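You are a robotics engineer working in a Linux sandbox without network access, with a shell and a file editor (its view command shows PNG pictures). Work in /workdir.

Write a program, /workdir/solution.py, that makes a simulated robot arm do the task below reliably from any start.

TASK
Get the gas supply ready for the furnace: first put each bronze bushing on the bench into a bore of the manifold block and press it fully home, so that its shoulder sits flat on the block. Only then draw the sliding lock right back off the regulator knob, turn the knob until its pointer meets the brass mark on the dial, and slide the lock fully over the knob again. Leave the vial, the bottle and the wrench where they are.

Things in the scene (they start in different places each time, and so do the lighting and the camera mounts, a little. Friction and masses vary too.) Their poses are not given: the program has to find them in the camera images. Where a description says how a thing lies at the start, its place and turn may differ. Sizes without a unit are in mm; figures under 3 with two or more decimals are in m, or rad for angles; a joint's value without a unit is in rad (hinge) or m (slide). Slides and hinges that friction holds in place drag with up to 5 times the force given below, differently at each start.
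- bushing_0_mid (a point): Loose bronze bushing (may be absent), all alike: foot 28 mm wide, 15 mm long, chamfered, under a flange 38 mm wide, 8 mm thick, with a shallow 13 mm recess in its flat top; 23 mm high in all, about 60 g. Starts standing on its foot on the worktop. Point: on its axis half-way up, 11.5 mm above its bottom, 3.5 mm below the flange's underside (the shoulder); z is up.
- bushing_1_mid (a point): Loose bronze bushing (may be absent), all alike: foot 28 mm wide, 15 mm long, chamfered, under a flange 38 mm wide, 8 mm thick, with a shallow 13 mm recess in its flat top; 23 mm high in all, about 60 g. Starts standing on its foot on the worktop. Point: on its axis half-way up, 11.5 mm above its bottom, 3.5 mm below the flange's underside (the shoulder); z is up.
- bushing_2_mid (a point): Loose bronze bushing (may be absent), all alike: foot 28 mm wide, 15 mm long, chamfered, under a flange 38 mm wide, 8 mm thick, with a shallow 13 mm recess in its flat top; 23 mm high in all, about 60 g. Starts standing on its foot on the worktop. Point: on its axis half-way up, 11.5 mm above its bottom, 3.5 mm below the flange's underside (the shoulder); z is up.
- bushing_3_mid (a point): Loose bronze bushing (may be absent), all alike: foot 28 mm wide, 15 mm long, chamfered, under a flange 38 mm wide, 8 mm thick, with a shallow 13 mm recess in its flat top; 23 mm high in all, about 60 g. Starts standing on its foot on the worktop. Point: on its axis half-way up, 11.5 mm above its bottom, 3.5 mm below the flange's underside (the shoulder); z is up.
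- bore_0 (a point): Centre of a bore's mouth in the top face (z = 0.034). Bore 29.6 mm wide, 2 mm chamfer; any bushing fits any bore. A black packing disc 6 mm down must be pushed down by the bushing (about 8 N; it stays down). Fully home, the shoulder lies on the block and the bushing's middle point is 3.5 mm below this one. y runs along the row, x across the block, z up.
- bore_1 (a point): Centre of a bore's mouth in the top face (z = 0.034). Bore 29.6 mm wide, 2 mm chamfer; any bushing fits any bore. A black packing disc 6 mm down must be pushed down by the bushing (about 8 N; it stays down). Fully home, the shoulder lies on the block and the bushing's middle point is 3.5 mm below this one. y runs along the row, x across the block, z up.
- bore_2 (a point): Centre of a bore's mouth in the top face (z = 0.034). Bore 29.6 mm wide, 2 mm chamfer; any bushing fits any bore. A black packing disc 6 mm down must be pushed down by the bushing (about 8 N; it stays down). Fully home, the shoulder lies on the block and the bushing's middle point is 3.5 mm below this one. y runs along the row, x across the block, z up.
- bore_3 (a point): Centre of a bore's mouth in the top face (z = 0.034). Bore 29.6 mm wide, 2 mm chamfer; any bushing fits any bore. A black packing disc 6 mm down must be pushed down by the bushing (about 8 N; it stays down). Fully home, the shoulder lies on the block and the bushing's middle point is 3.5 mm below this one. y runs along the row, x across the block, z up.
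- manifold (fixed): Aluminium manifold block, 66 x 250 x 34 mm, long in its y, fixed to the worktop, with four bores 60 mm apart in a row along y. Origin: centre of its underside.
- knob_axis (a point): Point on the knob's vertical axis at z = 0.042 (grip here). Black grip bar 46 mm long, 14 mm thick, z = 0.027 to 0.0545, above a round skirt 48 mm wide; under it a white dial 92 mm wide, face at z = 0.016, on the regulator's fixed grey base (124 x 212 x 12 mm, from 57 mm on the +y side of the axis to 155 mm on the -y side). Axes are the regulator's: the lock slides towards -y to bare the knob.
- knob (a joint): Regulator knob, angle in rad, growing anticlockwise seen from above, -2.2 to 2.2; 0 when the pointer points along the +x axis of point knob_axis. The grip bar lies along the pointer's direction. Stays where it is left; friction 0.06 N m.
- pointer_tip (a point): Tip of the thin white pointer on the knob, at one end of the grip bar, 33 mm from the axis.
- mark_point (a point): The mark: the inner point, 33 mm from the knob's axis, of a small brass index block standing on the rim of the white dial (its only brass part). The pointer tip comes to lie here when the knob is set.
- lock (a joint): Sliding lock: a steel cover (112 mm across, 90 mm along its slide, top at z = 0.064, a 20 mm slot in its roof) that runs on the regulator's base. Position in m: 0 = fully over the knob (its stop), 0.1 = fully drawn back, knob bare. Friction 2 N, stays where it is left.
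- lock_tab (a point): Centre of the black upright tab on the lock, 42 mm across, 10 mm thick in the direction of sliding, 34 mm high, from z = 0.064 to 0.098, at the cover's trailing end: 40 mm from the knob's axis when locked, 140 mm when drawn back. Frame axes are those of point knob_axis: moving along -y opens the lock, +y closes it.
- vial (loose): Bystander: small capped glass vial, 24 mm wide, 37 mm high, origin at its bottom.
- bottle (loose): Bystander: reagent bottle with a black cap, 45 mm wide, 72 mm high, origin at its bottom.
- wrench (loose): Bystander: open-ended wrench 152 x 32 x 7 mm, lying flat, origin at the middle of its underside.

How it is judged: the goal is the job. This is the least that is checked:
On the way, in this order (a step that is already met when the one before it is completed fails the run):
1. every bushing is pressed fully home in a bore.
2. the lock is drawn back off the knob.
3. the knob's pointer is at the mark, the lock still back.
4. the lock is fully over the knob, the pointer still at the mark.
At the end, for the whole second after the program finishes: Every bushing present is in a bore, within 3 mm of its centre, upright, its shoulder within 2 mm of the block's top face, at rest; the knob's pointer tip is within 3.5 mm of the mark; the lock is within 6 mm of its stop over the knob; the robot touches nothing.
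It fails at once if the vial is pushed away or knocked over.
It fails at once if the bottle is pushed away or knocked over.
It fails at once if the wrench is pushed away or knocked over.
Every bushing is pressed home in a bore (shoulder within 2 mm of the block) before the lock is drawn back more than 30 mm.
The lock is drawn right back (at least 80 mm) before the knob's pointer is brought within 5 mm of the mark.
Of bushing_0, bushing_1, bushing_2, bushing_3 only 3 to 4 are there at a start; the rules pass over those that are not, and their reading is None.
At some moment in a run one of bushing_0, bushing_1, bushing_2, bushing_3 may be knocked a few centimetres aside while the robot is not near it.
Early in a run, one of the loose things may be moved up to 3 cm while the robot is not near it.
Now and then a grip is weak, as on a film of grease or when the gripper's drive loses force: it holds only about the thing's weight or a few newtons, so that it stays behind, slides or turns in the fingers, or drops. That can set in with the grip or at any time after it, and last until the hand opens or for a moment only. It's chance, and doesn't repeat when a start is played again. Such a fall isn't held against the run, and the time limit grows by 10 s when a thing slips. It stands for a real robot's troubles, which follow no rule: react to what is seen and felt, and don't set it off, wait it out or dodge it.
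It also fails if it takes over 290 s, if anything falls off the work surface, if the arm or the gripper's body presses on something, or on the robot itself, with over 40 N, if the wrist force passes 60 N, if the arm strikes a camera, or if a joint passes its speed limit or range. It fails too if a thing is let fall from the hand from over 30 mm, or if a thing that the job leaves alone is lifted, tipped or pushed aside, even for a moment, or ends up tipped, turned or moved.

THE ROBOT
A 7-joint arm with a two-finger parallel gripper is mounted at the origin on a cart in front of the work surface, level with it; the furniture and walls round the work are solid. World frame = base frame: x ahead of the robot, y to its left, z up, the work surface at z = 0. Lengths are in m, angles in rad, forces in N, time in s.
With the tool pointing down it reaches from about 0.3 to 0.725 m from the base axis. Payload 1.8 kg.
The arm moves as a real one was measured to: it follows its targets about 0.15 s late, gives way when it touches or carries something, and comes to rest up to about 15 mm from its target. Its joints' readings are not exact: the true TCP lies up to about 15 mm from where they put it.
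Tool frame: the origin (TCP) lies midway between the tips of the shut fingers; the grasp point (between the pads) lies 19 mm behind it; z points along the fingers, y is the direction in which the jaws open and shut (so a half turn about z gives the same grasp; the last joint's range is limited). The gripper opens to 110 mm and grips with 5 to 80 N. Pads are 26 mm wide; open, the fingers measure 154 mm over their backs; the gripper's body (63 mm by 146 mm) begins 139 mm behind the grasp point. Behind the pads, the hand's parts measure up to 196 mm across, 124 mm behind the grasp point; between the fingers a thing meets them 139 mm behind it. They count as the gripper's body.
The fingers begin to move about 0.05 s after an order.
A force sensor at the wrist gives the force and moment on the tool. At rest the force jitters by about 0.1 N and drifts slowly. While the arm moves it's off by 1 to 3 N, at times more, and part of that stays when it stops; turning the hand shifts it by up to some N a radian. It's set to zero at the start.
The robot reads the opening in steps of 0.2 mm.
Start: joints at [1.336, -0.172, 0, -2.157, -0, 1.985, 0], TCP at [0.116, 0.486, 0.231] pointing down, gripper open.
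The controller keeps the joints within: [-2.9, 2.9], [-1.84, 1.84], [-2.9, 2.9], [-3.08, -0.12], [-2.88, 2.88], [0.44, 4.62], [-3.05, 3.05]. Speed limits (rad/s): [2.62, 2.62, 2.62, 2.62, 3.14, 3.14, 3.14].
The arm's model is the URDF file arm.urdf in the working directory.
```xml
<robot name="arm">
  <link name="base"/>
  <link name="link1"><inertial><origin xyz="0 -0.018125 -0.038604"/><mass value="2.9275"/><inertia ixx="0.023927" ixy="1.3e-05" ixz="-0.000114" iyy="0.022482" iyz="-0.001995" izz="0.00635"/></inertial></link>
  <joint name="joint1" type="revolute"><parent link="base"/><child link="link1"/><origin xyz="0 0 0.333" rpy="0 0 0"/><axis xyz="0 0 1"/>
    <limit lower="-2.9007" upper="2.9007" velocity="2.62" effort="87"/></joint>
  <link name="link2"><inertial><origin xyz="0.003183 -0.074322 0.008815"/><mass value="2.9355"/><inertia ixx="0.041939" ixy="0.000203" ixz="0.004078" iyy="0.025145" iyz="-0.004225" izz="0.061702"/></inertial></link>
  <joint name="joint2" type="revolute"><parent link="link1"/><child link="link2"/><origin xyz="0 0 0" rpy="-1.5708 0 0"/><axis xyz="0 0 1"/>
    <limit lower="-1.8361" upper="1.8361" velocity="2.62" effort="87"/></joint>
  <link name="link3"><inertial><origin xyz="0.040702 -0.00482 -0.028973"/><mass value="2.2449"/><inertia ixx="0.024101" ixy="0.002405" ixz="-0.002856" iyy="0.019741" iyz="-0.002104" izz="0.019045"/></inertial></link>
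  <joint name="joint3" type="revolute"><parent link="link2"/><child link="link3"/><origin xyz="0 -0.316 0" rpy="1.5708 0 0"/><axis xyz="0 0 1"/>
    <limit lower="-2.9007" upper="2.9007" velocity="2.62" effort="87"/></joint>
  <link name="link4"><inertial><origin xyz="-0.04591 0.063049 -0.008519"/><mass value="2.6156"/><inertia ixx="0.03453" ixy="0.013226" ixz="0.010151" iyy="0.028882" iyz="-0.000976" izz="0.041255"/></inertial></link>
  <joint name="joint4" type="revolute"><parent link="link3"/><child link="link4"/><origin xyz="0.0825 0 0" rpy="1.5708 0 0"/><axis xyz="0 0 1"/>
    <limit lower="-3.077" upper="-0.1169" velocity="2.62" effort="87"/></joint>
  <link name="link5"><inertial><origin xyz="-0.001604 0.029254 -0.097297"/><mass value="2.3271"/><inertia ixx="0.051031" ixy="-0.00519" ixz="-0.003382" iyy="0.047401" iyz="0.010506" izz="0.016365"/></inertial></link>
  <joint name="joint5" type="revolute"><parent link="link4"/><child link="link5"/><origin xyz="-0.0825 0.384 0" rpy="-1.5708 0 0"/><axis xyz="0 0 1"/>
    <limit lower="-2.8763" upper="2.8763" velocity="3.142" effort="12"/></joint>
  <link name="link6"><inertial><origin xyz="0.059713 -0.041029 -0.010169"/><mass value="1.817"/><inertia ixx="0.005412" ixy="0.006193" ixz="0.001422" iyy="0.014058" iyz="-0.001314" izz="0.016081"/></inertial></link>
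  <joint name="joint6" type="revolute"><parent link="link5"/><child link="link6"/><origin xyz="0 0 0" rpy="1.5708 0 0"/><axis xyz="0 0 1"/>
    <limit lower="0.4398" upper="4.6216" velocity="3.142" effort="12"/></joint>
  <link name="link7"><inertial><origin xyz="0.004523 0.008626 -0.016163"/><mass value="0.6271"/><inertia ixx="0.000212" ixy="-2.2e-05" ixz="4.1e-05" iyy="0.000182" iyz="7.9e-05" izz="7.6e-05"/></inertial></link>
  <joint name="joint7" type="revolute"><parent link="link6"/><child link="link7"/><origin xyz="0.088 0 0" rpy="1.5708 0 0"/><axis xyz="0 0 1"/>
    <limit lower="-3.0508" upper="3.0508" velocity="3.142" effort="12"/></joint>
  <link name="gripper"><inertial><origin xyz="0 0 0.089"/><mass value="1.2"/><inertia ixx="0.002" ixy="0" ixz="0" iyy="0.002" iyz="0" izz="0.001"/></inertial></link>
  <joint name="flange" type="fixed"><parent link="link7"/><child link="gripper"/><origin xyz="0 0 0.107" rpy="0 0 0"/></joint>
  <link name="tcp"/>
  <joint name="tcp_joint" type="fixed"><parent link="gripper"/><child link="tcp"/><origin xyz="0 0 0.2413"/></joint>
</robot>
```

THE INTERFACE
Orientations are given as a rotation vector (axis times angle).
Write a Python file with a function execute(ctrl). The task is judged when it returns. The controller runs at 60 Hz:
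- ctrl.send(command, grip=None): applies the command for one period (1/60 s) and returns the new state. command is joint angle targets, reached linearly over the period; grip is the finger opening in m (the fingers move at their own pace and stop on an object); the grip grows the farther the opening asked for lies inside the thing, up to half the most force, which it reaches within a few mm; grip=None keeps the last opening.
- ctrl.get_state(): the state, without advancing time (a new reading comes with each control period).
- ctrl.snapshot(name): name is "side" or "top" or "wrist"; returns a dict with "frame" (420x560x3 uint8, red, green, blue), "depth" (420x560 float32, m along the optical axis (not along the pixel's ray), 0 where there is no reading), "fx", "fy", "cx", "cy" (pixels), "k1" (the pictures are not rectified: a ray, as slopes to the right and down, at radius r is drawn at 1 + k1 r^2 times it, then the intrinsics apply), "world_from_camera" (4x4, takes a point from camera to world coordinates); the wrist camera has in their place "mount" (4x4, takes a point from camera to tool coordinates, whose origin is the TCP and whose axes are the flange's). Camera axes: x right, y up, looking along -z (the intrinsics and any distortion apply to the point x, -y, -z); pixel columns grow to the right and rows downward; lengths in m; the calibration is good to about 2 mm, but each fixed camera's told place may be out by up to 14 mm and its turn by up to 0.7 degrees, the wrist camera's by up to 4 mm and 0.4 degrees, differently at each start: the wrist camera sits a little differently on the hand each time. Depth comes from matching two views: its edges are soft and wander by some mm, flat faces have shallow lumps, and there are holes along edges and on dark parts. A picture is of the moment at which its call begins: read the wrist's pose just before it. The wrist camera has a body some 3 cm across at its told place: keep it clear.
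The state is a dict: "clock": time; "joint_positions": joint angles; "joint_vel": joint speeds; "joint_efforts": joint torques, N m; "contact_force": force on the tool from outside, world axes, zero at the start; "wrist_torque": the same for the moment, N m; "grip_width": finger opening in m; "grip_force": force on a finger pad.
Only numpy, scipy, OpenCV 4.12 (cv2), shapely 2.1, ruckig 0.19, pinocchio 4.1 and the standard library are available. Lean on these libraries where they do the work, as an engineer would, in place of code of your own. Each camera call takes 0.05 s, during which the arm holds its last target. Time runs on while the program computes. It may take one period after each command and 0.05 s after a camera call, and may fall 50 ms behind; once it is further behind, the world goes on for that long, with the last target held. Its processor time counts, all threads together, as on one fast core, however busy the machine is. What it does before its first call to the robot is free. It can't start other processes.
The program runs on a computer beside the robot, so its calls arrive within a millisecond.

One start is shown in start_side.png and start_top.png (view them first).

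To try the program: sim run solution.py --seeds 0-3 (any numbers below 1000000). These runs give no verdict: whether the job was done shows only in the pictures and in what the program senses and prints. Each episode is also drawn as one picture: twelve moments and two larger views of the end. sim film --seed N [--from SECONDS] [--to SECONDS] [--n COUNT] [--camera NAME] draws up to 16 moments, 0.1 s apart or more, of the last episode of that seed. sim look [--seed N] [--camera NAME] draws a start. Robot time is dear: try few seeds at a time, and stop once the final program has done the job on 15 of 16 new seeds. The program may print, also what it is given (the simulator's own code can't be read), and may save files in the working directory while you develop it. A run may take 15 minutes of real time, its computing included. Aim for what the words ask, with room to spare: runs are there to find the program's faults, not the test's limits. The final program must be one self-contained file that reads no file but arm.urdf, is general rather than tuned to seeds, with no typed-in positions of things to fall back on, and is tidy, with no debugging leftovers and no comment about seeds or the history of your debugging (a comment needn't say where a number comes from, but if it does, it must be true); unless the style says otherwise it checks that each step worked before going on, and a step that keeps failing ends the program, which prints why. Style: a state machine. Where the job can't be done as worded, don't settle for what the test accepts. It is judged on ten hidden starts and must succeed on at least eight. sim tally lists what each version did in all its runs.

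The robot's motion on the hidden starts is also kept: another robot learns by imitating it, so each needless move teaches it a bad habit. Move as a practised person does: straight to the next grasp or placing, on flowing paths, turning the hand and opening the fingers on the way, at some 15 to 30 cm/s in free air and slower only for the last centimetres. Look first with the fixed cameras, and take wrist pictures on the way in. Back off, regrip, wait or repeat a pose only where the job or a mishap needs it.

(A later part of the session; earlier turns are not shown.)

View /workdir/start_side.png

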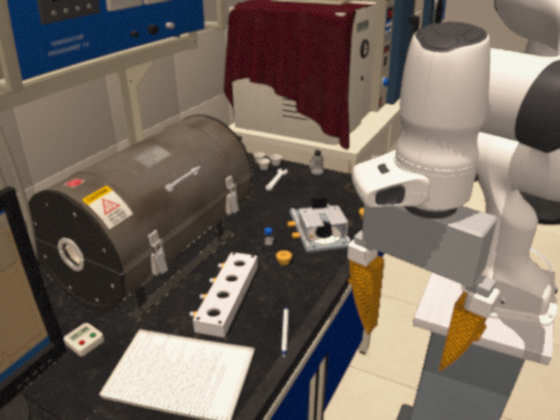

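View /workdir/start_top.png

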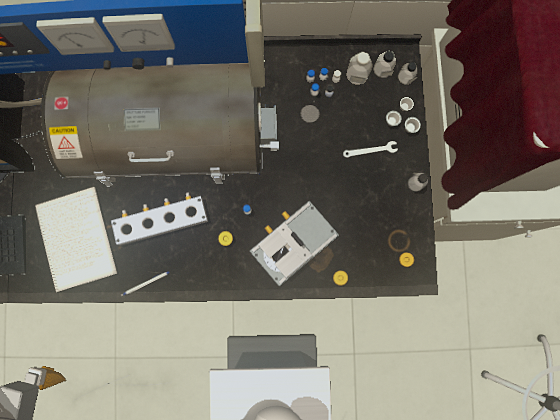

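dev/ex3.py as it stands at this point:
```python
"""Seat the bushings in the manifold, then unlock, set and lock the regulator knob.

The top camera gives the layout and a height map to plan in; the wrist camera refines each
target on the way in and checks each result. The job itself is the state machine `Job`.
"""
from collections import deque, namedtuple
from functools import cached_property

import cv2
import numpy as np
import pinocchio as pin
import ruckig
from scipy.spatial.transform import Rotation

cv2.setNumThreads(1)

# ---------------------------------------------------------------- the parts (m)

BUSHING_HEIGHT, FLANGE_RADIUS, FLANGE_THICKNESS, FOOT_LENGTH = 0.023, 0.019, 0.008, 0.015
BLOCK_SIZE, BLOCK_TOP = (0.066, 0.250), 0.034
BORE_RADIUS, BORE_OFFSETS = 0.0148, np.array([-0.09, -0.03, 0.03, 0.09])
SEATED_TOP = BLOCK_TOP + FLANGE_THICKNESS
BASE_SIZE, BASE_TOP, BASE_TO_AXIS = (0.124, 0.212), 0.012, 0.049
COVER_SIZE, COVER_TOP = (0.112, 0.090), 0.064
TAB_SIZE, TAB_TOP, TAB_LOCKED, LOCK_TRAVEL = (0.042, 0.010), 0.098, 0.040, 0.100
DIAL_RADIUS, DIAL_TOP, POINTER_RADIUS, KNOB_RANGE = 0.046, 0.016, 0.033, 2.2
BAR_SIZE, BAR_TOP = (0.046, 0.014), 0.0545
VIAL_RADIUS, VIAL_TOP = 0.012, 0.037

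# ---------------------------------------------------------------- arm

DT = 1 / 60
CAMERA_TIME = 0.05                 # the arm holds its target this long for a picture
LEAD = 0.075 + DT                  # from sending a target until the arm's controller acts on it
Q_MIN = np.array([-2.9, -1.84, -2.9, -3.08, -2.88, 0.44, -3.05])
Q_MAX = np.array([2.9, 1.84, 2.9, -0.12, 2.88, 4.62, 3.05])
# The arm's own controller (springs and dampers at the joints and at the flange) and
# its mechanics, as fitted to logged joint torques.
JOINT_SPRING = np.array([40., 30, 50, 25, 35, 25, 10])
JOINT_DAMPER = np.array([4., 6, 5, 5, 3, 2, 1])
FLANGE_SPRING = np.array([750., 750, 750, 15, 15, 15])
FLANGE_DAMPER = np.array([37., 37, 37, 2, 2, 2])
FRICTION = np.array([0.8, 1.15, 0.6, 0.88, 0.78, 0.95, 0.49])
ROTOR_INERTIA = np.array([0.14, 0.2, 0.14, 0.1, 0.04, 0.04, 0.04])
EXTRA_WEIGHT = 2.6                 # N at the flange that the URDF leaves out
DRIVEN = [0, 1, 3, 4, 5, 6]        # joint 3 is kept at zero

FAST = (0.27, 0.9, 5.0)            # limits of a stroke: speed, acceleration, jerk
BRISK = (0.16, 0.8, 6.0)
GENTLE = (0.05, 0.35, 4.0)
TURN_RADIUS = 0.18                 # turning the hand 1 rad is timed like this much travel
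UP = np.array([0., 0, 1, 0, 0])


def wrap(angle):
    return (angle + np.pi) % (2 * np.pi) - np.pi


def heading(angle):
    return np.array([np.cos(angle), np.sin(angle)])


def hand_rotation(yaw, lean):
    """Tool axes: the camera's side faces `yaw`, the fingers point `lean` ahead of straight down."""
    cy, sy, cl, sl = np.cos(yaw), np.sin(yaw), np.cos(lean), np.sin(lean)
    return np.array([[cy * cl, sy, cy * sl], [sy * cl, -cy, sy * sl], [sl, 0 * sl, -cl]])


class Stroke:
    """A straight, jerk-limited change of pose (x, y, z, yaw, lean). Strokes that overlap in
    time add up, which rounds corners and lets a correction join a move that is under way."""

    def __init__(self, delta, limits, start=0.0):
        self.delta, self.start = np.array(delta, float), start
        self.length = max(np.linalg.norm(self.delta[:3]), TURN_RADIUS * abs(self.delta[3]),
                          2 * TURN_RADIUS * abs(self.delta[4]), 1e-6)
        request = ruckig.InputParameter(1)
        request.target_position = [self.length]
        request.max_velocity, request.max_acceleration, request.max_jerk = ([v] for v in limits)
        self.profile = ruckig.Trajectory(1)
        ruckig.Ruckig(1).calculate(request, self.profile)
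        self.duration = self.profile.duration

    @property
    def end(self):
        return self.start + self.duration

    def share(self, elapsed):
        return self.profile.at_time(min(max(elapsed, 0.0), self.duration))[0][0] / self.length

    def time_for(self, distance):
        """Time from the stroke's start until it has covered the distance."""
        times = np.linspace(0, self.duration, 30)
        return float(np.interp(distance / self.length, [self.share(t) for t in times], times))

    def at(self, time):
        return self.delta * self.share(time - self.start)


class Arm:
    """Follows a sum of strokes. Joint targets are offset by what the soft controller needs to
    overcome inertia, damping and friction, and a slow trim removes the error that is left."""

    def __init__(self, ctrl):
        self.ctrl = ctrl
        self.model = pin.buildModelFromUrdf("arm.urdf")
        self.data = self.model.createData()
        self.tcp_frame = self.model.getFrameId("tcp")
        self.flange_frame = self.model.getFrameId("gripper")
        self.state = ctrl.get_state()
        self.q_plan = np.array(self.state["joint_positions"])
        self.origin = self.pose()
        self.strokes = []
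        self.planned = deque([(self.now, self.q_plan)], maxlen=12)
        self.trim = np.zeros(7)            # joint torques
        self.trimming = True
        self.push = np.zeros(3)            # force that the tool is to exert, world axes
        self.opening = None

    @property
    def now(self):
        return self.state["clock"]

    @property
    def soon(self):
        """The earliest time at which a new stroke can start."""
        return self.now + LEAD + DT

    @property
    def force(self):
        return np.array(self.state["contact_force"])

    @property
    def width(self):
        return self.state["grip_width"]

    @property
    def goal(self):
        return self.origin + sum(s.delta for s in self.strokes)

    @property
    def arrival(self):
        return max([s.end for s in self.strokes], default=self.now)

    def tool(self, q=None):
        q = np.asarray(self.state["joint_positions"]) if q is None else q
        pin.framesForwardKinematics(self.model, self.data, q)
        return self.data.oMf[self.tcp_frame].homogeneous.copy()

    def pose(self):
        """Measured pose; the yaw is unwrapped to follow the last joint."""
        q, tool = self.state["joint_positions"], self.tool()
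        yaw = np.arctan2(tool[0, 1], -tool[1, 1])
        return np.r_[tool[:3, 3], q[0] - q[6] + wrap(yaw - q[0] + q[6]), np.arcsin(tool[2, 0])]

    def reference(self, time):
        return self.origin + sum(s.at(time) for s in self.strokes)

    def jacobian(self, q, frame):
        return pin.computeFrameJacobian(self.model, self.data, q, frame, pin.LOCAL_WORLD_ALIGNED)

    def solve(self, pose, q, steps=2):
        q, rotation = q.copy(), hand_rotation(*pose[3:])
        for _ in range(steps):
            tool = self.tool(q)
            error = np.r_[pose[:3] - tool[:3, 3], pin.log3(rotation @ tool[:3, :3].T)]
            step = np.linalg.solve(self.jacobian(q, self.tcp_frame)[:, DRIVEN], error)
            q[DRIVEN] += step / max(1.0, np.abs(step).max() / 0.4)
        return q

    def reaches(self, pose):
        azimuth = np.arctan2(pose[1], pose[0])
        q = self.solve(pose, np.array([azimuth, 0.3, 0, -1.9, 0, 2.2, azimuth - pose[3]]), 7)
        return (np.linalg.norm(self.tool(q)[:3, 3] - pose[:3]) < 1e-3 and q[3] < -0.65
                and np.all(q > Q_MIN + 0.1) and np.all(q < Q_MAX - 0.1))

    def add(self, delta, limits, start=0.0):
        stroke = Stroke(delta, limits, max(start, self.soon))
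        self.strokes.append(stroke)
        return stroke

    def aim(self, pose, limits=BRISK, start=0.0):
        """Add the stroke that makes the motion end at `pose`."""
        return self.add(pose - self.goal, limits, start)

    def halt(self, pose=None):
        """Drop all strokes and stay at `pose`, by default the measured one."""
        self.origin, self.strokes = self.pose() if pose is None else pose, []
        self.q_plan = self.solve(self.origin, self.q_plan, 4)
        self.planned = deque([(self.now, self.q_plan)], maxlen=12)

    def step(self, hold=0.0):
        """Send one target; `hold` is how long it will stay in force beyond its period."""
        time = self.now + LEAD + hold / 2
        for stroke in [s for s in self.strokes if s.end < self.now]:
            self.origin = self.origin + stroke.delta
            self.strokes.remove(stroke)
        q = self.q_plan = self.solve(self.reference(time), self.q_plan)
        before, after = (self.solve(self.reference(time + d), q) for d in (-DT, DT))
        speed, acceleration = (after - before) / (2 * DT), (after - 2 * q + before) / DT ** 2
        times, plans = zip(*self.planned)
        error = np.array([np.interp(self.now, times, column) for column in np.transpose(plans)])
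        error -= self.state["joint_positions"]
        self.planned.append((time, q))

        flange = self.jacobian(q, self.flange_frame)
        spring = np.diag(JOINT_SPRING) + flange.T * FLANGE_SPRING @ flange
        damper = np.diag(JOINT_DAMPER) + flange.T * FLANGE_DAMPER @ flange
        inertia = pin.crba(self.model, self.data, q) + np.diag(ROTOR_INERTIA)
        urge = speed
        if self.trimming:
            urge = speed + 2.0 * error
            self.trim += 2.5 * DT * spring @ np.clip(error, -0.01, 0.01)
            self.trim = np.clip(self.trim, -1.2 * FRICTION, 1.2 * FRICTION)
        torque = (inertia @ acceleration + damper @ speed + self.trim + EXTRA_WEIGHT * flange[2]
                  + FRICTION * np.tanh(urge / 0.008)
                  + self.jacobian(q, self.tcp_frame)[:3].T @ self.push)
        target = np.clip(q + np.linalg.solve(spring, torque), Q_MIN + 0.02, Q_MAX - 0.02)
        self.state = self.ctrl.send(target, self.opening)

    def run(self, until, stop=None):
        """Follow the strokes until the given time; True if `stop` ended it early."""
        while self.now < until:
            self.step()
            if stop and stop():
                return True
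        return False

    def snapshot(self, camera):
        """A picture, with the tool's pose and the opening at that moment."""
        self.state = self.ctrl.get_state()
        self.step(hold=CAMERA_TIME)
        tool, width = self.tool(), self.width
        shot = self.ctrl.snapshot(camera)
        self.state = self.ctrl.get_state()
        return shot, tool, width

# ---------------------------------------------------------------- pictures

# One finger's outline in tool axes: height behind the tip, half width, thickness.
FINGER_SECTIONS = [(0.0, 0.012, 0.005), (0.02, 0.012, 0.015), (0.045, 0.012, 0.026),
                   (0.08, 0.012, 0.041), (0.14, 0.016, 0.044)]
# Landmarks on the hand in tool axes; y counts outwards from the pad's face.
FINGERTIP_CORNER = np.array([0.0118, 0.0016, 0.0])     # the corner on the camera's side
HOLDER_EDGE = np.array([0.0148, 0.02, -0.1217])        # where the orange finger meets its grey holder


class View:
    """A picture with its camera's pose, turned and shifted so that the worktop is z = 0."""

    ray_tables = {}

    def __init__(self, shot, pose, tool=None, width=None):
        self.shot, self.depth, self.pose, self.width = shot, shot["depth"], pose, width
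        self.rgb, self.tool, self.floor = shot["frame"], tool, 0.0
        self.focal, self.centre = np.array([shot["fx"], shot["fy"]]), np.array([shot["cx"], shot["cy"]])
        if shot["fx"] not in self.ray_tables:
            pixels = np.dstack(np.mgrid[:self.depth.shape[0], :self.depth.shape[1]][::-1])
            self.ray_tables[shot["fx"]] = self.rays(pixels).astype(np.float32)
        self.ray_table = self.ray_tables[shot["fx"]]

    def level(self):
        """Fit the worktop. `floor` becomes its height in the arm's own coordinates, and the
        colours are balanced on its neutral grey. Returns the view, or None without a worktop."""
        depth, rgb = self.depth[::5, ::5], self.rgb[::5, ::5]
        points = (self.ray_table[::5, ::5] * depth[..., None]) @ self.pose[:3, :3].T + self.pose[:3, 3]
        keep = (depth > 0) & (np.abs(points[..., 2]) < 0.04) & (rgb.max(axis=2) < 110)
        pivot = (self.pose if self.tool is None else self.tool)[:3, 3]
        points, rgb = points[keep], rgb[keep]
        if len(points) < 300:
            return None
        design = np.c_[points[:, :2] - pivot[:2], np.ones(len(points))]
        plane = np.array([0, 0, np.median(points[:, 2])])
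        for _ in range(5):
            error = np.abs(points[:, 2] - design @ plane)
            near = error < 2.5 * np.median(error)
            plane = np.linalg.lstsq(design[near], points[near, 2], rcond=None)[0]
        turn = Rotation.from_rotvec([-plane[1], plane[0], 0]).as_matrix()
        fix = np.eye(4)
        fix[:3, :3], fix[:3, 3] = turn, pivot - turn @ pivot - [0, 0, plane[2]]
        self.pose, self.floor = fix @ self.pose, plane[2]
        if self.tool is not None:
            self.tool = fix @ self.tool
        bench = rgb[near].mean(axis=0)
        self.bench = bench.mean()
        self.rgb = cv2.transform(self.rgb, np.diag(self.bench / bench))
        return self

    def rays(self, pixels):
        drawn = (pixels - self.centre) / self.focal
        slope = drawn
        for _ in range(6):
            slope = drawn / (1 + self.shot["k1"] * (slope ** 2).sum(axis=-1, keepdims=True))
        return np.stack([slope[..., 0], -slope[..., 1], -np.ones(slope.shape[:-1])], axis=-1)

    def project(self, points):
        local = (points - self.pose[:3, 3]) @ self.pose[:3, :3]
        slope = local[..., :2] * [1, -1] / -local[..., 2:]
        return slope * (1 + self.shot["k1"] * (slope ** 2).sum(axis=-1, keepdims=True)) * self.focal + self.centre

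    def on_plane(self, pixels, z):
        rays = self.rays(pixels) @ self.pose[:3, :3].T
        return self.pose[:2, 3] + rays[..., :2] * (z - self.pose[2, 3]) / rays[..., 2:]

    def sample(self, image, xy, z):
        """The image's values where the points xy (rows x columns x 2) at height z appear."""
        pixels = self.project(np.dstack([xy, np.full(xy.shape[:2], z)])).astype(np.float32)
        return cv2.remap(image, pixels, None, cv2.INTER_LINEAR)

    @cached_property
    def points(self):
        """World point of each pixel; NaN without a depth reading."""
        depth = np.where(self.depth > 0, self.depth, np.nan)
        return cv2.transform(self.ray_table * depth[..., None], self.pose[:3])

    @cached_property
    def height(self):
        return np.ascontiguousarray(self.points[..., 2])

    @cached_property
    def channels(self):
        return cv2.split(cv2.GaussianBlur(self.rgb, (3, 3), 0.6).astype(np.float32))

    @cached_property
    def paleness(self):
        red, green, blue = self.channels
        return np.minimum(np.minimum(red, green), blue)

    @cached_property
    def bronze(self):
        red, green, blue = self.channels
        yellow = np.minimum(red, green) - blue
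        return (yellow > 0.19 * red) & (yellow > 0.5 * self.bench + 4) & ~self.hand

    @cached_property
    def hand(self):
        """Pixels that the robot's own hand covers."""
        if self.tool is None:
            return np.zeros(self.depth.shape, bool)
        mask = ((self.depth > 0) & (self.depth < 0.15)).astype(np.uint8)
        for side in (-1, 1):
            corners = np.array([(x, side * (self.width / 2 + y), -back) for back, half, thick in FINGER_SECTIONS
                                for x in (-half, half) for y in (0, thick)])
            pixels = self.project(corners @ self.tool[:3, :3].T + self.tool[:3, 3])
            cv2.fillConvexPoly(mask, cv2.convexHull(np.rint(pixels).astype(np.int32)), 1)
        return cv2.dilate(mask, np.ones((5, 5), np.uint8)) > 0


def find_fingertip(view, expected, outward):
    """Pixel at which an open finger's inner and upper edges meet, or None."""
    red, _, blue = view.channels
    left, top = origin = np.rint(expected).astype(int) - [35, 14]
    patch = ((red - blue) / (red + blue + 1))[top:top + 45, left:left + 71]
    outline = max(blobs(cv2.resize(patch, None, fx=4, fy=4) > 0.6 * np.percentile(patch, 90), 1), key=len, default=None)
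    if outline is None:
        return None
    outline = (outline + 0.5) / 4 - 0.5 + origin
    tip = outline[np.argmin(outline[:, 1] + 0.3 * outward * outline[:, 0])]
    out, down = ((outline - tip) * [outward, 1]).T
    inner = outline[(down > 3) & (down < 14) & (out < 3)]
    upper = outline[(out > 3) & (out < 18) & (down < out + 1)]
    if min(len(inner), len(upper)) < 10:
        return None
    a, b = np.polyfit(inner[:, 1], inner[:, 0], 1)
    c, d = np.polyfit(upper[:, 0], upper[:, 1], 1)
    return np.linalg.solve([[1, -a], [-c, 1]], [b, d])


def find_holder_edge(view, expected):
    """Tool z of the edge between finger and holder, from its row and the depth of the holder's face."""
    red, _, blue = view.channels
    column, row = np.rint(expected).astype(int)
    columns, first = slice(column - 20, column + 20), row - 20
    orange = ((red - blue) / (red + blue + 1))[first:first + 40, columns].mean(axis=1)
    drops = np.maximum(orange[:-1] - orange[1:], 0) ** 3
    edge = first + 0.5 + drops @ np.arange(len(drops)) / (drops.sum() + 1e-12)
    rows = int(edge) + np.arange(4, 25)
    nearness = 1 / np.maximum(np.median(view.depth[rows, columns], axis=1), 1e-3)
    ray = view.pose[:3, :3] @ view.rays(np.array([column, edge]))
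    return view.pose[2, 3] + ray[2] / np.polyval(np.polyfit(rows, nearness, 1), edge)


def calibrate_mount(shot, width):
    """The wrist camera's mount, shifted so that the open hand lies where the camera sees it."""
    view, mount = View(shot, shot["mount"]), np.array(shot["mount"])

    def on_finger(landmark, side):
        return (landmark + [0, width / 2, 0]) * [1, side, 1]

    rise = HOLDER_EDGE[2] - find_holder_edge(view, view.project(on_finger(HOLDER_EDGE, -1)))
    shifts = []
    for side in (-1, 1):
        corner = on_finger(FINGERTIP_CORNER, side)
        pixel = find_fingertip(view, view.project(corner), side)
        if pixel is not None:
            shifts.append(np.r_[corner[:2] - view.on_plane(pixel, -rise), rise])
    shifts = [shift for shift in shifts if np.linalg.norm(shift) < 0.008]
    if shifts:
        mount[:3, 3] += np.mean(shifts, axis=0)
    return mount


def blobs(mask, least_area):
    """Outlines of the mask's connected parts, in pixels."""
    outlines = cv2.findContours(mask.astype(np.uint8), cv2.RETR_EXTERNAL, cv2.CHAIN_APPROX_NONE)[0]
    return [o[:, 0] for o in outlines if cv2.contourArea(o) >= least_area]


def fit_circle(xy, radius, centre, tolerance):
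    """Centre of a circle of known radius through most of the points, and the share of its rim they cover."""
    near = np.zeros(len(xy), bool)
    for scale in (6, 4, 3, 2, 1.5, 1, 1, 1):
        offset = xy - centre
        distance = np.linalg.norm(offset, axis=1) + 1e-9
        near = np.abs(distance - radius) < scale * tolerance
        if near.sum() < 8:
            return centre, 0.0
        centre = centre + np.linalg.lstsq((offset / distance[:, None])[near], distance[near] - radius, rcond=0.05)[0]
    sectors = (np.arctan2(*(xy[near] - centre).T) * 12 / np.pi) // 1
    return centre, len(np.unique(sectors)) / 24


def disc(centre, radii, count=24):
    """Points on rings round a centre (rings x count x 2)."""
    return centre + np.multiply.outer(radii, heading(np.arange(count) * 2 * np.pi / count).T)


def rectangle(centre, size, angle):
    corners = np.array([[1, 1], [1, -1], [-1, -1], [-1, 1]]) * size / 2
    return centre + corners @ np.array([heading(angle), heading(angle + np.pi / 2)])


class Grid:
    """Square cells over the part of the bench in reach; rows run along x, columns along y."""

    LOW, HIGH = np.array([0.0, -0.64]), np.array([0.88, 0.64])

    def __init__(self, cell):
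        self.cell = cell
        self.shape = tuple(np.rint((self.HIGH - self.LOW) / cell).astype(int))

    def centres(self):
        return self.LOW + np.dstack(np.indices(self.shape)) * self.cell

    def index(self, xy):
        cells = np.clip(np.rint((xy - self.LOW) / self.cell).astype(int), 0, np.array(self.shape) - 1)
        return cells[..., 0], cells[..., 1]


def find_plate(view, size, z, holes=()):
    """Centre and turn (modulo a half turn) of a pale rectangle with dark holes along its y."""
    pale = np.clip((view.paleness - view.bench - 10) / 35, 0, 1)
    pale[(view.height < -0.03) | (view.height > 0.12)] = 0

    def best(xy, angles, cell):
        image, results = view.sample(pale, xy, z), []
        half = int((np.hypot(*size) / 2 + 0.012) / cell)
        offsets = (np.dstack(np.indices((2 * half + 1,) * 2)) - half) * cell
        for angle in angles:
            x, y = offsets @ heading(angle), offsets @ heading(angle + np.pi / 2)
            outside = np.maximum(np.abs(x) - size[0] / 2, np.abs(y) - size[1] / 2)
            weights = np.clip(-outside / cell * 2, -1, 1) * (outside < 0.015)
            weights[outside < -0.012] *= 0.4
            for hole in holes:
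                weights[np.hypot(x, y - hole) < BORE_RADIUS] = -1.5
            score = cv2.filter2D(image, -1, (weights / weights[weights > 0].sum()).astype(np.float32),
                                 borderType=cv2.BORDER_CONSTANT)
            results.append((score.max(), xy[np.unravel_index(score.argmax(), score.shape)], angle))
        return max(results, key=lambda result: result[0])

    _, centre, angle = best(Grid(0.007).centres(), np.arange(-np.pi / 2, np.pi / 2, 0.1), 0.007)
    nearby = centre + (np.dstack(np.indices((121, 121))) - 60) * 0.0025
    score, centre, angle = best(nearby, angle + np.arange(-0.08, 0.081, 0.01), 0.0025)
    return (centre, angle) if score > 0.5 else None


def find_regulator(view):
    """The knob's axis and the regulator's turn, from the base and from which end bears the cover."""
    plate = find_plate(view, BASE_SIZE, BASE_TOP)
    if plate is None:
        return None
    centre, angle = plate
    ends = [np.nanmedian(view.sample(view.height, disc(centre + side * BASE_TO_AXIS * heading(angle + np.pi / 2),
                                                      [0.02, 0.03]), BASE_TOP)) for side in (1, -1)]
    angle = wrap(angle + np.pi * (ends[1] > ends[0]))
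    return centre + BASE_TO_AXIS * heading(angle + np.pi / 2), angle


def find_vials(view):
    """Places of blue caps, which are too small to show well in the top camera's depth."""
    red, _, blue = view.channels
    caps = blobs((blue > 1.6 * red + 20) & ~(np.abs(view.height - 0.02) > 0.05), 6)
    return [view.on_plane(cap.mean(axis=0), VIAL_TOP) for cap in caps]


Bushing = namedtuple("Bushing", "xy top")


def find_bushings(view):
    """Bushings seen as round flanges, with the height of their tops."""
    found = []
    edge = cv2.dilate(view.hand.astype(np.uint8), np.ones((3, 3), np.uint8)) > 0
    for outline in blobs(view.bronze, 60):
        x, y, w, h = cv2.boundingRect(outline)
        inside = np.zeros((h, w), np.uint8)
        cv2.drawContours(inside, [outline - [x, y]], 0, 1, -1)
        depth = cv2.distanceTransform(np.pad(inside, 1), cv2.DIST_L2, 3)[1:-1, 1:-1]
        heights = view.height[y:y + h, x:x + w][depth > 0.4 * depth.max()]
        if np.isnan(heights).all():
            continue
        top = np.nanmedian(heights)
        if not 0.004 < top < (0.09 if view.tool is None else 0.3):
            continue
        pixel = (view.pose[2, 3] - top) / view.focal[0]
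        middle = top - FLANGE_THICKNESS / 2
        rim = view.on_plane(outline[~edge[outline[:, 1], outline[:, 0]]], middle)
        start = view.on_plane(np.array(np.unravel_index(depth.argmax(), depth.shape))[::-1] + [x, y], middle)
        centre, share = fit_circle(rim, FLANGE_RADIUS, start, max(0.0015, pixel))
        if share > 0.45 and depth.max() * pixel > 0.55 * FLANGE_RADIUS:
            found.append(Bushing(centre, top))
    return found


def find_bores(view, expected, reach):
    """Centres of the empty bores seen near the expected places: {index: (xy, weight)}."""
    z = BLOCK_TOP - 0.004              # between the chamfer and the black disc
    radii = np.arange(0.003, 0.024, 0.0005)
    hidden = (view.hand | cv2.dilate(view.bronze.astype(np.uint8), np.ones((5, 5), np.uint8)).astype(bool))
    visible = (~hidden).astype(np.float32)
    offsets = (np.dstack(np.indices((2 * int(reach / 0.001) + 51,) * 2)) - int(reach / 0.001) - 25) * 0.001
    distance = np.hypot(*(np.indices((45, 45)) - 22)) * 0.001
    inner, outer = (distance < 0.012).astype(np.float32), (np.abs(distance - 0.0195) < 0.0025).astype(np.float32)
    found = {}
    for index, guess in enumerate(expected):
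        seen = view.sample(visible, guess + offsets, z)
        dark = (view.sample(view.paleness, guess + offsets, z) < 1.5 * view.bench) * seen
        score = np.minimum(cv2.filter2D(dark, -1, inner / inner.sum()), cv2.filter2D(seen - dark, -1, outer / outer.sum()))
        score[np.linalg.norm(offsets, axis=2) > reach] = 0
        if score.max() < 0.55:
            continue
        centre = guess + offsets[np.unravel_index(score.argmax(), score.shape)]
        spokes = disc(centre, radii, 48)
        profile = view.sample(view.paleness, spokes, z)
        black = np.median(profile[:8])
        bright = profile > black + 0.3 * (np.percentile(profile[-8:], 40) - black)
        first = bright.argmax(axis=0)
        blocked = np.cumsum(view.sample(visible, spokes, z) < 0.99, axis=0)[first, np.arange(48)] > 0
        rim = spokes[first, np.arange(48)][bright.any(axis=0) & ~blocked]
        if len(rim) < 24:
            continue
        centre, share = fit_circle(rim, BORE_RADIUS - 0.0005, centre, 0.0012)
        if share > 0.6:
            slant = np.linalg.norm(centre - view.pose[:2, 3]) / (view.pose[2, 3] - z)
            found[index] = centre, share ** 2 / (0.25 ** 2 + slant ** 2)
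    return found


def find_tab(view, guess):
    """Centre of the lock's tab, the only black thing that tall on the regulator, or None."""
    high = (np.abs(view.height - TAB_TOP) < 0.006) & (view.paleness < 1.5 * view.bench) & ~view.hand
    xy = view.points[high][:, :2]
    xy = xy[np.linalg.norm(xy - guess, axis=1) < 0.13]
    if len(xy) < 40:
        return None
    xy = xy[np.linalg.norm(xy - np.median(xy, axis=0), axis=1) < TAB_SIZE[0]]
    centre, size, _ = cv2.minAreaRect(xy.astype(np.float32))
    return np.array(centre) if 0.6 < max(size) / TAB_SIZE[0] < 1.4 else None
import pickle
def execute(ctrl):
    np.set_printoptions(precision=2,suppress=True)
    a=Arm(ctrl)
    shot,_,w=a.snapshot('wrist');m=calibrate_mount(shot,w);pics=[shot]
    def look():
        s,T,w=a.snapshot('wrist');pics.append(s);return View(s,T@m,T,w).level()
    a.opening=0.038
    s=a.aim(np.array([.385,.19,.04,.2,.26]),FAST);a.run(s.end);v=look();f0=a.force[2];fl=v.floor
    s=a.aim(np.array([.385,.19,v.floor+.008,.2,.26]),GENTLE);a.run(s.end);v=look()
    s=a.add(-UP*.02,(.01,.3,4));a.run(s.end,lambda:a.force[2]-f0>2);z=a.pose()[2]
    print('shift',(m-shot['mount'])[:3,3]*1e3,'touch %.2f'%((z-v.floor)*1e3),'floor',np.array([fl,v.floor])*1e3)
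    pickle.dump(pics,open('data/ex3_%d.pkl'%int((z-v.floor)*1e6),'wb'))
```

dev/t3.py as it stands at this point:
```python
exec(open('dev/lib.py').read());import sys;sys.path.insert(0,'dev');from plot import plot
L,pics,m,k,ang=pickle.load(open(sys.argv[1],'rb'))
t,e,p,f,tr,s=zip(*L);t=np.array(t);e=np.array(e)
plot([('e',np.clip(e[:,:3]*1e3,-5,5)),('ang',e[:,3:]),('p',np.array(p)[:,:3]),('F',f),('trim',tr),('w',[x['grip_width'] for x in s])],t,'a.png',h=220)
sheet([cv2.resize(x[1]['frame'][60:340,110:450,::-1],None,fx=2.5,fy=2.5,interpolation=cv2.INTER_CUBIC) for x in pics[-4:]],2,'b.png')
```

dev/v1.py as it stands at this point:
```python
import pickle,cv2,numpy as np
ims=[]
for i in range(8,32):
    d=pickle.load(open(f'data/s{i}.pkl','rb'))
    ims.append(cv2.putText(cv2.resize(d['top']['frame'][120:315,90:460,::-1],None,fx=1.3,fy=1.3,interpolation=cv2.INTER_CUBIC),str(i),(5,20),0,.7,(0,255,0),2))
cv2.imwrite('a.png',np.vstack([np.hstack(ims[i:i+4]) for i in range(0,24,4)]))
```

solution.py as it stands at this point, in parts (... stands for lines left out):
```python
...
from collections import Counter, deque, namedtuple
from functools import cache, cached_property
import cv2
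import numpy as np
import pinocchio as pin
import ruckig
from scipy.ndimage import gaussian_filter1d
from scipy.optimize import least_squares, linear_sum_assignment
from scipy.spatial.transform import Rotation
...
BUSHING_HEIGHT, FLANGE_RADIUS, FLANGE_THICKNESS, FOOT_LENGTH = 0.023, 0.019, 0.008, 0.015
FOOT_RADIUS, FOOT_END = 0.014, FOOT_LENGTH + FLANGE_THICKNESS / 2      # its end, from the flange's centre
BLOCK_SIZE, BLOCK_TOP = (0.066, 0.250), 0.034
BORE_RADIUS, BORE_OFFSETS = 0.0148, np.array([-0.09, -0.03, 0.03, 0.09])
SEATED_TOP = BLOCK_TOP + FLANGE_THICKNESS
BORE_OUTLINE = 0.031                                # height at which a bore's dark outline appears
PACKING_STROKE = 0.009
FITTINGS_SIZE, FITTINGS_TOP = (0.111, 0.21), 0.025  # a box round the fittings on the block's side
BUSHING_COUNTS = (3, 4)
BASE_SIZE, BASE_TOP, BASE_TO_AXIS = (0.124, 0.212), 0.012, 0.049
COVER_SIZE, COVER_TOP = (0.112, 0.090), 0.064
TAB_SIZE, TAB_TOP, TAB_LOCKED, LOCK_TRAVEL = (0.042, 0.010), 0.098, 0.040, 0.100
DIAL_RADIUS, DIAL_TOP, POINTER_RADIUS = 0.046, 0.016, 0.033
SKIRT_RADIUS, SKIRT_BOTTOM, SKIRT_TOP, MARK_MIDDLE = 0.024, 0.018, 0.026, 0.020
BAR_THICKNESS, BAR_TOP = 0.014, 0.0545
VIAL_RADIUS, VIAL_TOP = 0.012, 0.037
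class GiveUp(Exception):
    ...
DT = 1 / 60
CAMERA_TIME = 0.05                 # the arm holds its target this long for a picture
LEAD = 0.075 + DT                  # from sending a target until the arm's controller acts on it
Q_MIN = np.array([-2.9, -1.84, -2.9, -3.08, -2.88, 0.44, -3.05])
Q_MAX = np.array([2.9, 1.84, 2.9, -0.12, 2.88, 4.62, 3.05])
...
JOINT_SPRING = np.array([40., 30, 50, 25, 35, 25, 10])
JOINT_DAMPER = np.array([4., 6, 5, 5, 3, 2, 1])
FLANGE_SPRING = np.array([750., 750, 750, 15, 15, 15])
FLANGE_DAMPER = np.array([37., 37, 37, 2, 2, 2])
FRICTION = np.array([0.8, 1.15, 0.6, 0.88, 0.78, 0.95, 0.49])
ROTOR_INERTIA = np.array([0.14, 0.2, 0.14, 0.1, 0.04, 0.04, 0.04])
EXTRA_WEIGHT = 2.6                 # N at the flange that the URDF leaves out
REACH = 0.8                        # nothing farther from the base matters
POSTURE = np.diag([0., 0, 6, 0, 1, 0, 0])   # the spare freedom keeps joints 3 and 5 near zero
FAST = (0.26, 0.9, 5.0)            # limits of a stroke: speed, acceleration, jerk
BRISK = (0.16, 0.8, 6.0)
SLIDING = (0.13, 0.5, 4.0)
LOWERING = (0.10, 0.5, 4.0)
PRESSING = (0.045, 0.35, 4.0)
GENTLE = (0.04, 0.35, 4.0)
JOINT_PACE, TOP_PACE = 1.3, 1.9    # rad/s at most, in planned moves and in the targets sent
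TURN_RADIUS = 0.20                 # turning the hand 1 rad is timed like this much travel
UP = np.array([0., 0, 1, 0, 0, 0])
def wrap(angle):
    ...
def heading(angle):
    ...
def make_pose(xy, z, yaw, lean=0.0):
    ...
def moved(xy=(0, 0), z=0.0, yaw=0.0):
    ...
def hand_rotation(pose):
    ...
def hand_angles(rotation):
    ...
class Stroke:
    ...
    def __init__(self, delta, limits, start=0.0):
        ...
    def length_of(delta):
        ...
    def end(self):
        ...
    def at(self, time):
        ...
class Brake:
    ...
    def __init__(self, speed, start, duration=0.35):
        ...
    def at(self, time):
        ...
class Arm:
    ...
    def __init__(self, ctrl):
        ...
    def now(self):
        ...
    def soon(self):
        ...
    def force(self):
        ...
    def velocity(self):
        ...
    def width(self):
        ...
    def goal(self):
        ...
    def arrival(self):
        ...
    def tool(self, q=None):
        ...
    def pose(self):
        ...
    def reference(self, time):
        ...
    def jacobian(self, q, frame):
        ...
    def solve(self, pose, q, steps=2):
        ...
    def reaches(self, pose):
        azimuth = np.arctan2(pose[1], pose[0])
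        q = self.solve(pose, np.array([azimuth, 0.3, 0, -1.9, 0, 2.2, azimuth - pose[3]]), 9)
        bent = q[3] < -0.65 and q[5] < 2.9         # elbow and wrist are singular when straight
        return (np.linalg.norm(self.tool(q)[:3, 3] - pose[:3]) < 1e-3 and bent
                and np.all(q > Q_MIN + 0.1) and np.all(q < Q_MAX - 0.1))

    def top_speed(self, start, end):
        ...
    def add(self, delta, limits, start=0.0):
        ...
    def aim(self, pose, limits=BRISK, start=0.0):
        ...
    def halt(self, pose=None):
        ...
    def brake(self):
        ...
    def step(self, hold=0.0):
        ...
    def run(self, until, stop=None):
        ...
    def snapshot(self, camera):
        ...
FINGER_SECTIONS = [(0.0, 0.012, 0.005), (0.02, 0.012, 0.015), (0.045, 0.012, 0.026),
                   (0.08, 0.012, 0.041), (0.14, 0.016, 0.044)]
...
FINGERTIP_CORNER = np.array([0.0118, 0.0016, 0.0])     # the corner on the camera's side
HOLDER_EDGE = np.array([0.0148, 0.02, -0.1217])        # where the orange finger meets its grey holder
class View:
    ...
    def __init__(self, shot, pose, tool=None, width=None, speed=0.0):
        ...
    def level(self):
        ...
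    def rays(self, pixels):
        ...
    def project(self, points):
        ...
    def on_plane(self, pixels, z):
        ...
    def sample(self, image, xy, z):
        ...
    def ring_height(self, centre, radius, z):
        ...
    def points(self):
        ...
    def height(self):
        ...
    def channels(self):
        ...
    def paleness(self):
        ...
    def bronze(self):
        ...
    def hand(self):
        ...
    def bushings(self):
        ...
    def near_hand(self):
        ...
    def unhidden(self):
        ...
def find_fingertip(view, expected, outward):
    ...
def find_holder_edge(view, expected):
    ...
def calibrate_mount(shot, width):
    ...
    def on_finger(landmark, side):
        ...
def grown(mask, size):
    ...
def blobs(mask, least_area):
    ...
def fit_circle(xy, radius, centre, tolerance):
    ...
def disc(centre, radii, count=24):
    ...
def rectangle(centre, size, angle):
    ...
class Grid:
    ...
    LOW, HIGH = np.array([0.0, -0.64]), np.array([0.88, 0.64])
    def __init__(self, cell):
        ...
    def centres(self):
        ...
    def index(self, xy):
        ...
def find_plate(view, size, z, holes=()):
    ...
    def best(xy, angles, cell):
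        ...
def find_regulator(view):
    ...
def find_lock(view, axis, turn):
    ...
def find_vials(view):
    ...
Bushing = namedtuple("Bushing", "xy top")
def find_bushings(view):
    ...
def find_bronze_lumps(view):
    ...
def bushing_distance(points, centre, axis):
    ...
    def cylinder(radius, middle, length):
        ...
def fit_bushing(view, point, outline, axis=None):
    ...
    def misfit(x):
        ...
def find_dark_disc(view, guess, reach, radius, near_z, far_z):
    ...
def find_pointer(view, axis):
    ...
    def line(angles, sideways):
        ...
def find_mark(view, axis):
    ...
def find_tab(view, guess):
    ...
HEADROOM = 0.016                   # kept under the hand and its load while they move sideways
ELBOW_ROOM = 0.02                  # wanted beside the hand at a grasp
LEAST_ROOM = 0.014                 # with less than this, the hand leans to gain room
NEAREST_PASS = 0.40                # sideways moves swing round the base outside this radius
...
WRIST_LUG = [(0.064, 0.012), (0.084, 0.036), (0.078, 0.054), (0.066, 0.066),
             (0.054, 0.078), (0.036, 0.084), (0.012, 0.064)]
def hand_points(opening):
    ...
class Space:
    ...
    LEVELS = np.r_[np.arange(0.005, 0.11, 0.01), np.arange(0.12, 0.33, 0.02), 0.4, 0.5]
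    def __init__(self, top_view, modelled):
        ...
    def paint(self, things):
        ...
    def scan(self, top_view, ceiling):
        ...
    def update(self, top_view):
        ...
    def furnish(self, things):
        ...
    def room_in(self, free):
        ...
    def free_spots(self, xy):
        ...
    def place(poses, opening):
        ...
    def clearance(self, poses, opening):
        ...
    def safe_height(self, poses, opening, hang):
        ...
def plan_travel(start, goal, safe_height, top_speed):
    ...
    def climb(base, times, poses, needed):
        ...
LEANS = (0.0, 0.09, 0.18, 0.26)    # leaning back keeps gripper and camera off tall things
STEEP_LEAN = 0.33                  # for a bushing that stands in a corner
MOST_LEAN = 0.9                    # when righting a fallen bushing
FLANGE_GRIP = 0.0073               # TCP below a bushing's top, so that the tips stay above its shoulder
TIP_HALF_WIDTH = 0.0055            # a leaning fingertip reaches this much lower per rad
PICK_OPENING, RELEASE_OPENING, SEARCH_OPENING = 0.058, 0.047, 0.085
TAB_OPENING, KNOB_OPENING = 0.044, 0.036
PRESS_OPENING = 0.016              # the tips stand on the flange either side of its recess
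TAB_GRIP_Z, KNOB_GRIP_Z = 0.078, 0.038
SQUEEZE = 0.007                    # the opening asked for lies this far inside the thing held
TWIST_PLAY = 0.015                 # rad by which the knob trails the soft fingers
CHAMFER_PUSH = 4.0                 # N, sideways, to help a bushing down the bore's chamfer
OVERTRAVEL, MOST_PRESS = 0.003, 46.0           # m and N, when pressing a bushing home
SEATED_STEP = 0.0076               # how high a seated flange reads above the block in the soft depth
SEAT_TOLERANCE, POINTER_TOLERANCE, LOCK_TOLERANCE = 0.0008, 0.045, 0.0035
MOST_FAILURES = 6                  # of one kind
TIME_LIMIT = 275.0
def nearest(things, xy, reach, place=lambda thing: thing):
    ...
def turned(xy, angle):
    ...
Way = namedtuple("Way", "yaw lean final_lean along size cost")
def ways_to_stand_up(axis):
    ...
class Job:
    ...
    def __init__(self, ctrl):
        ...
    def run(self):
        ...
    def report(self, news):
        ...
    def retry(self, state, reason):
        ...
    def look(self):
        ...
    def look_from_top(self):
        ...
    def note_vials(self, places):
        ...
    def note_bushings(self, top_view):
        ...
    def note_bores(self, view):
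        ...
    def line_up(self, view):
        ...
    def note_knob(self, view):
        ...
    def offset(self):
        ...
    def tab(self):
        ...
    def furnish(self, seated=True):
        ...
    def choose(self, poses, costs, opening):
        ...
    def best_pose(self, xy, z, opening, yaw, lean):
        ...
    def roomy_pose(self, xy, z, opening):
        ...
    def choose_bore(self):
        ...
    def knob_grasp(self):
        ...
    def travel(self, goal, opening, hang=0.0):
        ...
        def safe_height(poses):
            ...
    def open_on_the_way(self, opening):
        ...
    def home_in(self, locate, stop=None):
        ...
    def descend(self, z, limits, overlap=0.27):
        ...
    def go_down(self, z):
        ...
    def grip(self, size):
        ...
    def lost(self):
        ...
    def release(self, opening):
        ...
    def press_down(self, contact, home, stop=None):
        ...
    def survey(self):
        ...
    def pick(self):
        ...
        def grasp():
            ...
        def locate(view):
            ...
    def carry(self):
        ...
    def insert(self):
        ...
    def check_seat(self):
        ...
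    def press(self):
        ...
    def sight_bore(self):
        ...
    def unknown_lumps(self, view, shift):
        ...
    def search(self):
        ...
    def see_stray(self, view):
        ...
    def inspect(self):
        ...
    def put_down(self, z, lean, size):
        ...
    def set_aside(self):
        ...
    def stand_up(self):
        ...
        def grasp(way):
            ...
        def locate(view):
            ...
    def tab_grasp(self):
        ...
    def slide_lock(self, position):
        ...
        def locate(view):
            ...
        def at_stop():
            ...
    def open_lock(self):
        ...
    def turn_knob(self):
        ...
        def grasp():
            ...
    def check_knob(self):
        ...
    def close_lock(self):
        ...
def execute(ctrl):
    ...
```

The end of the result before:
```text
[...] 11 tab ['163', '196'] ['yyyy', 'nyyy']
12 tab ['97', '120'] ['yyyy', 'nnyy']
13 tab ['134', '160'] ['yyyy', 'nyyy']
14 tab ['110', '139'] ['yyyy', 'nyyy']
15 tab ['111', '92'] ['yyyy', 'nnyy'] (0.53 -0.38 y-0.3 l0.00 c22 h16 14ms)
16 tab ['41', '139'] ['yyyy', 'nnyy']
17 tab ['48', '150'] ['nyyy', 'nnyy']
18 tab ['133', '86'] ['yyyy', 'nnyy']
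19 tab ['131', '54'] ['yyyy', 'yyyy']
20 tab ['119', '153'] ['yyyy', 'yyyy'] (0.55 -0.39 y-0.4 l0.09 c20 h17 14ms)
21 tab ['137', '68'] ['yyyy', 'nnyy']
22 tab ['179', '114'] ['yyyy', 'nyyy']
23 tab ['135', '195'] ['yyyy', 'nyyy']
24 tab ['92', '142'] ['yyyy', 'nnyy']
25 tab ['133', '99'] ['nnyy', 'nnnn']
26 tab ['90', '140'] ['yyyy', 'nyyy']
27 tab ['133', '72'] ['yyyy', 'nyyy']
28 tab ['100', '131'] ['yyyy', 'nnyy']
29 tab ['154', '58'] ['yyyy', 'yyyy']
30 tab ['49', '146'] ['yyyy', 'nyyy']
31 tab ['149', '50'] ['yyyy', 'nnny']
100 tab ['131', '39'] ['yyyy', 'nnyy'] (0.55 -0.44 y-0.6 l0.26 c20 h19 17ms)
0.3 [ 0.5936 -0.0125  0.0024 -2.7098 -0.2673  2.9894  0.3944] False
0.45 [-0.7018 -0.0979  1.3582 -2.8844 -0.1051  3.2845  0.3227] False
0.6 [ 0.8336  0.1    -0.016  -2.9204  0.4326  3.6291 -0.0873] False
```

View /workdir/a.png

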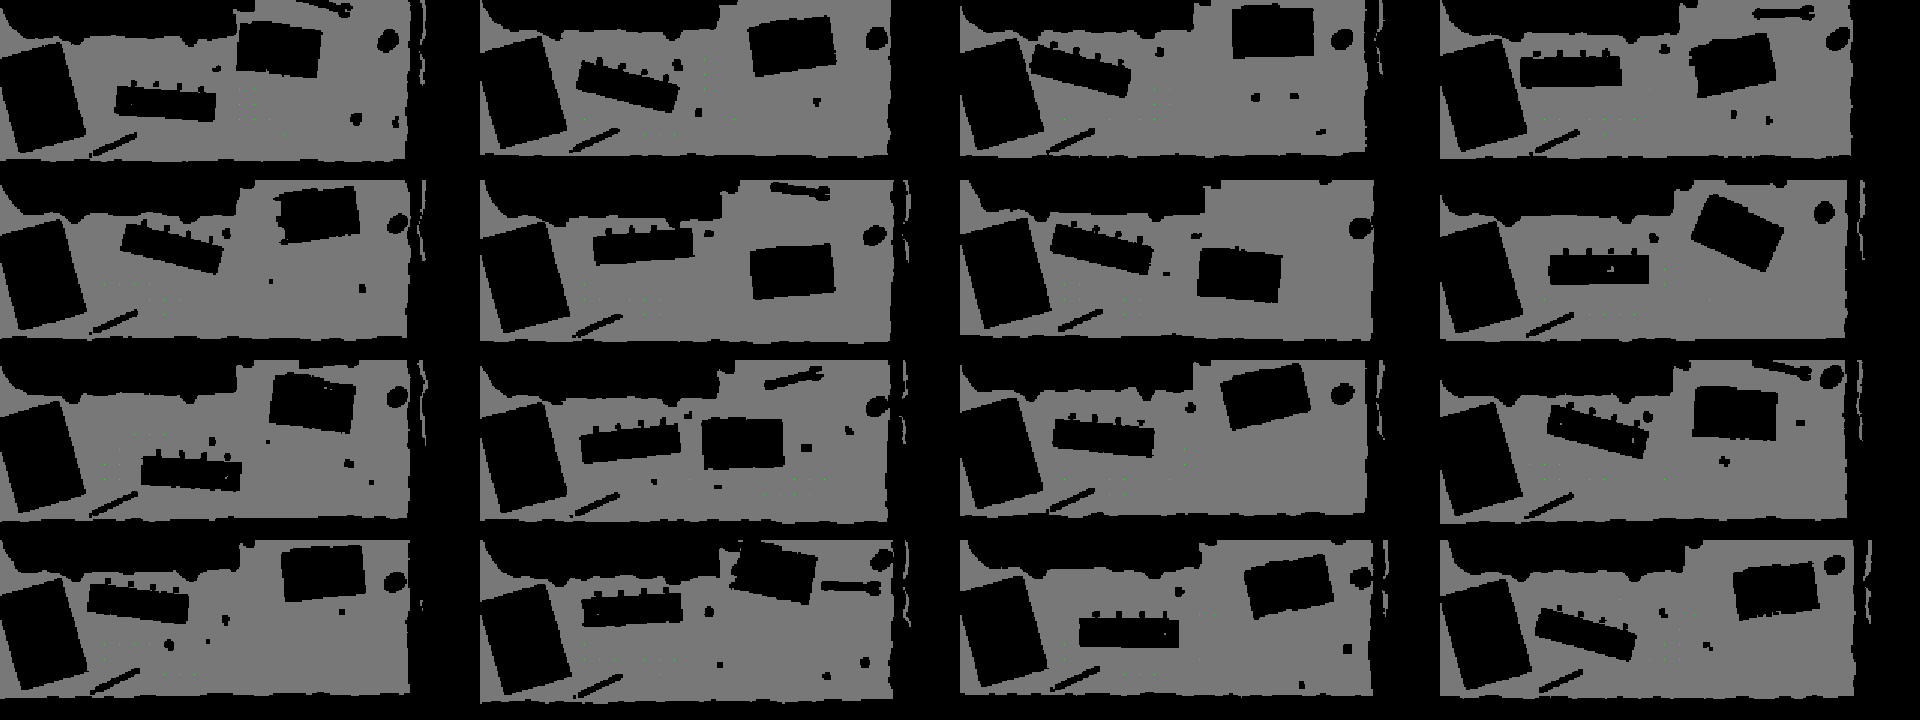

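```bash
cd /workdir && python3 - <<'E'
exec(open('dev/ed.py').read())
edit('p1_arm','''        bent = q[3] < -0.65 and q[5] < 2.9         # elbow and wrist are singular when straight
        return (np.linalg.norm(self.tool(q)[:3, 3] - pose[:3]) < 1e-3 and bent
''','''        return (np.linalg.norm(self.tool(q)[:3, 3] - pose[:3]) < 1e-3 and q[3] < -0.65
''')
E
cat > dev/t_ik.py <<'E'
exec(open('dev/lib.py').read());import sys,time
class C:
    def __init__(s,d):s.d=d
    def get_state(s):return s.d['state']
    def send(s,*a):return s.d['state']
    def snapshot(s,n):return s.d[n]
def go(j,goal,op,hang=0,down=True):
    a=j.arm;a.strokes=[];j.travel(goal+UP*.035,op,hang)
    if down:a.add(UP*(goal[2]-a.goal[2]),LOWERING,a.arrival-.27)
    q=a.q_plan;m=0;s=1;T=a.arrival
    for t in np.arange(a.now,a.arrival+.02,DT):
        n=a.solve(a.reference(t),q);m=max(m,abs(n-q).max()/DT);q=n
        s=min(s,np.linalg.svd(a.jacobian(q,a.tcp_frame),compute_uv=False)[-1])
    a.q_plan=q;a.origin=a.goal;a.strokes=[]
    return m,s,T-a.now,q
if __name__=='__main__':
  for i in range(32):
    d=pickle.load(open(f'data/s{i}.pkl','rb'));res=[]
    for force in(None,.26):
        j=Job(C(d));j.survey();R=[]
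        while j.loose:
            j.choose_bore()
            if force:j.bore_lean=force
            j.loose.sort(key=lambda b:np.linalg.norm(b.xy-j.arm.goal[:2]));b=j.loose.pop(0);j.furnish();p,l=j.roomy_pose(b.xy,.0157,PICK_OPENING)
            R.append((*go(j,p,PICK_OPENING)[:3],l));j.furnish(False);p=j.best_pose(j.block_bores[j.bore],.035,RELEASE_OPENING,0,l)
            R.append((*go(j,p,.038,.016)[:3],l));j.seated.add(j.bore)
        R.append((*go(j,j.tab_grasp(),TAB_OPENING)[:3],0));R=np.array(R)
        res.append('v%.2f s%.3f T%.1f l%.2f'%(R[:,0].max(),R[:,1].min(),R[:,2].sum(),R[:,3].max()))
    print(i,*res,sep='   ')
E
python3 dev/t_ik.py
```

```text
0   v0.62 s0.166 T27.0 l0.00   v1.27 s0.114 T29.3 l0.26
1   v1.27 s0.176 T19.3 l0.18   v1.26 s0.101 T21.3 l0.26
2   v1.26 s0.132 T28.4 l0.18   v1.25 s0.097 T29.8 l0.26
3   v1.30 s0.138 T26.5 l0.00   v1.34 s0.094 T31.2 l0.26
4   v1.23 s0.096 T32.3 l0.26   v1.23 s0.095 T32.2 l0.26
5   v1.27 s0.089 T21.7 l0.26   v1.27 s0.089 T21.7 l0.26
6   v1.24 s0.123 T26.6 l0.18   v1.22 s0.094 T27.8 l0.26
7   v1.22 s0.162 T20.1 l0.18   v1.04 s0.083 T20.1 l0.26
8   v1.43 s0.085 T28.5 l0.26   v1.43 s0.085 T28.9 l0.26
9   v1.25 s0.139 T28.1 l0.26   v1.25 s0.100 T28.7 l0.26
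10   v1.30 s0.159 T27.5 l0.09   v1.27 s0.084 T29.1 l0.26
11   v0.97 s0.186 T21.6 l0.00   v1.12 s0.102 T21.7 l0.26
12   v0.66 s0.179 T24.8 l0.00   v1.27 s0.091 T28.4 l0.26
13   v1.28 s0.161 T28.8 l0.09   v1.47 s0.088 T31.4 l0.26
14   v1.28 s0.113 T31.2 l0.26   v1.28 s0.095 T34.9 l0.26
15   v0.92 s0.165 T20.2 l0.00   v1.17 s0.102 T20.1 l0.26
16   v1.05 s0.186 T18.1 l0.09   v1.30 s0.104 T18.1 l0.26
17   v1.30 s0.186 T21.5 l0.00   v1.27 s0.113 T25.3 l0.26
18   v0.91 s0.172 T25.1 l0.00   v1.25 s0.097 T27.4 l0.26
19   v1.56 s0.058 T33.5 l0.26   v1.36 s0.058 T33.8 l0.26
20   v1.27 s0.156 T25.1 l0.18   v1.29 s0.097 T28.1 l0.26
21   v0.98 s0.102 T20.2 l0.26   v0.98 s0.102 T20.6 l0.26
22   v1.29 s0.091 T36.8 l0.26   v1.29 s0.091 T36.8 l0.26
23   v1.03 s0.108 T20.6 l0.26   v1.31 s0.085 T20.4 l0.26
24   v1.30 s0.195 T18.8 l0.00   v1.34 s0.092 T23.1 l0.26
25   v0.94 s0.191 T24.2 l0.00   v1.29 s0.083 T27.1 l0.26
26   v1.29 s0.181 T24.5 l0.18   v1.33 s0.091 T28.1 l0.26
27   v0.74 s0.180 T19.7 l0.09   v0.88 s0.098 T19.7 l0.26
28   v1.22 s0.089 T19.9 l0.26   v1.27 s0.089 T19.6 l0.26
29   v1.13 s0.104 T22.5 l0.26   v1.13 s0.104 T22.3 l0.26
30   v1.31 s0.103 T37.8 l0.26   v1.31 s0.103 T38.8 l0.26
31   v1.30 s0.183 T21.3 l0.00   v1.30 s0.090 T25.6 l0.26
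```

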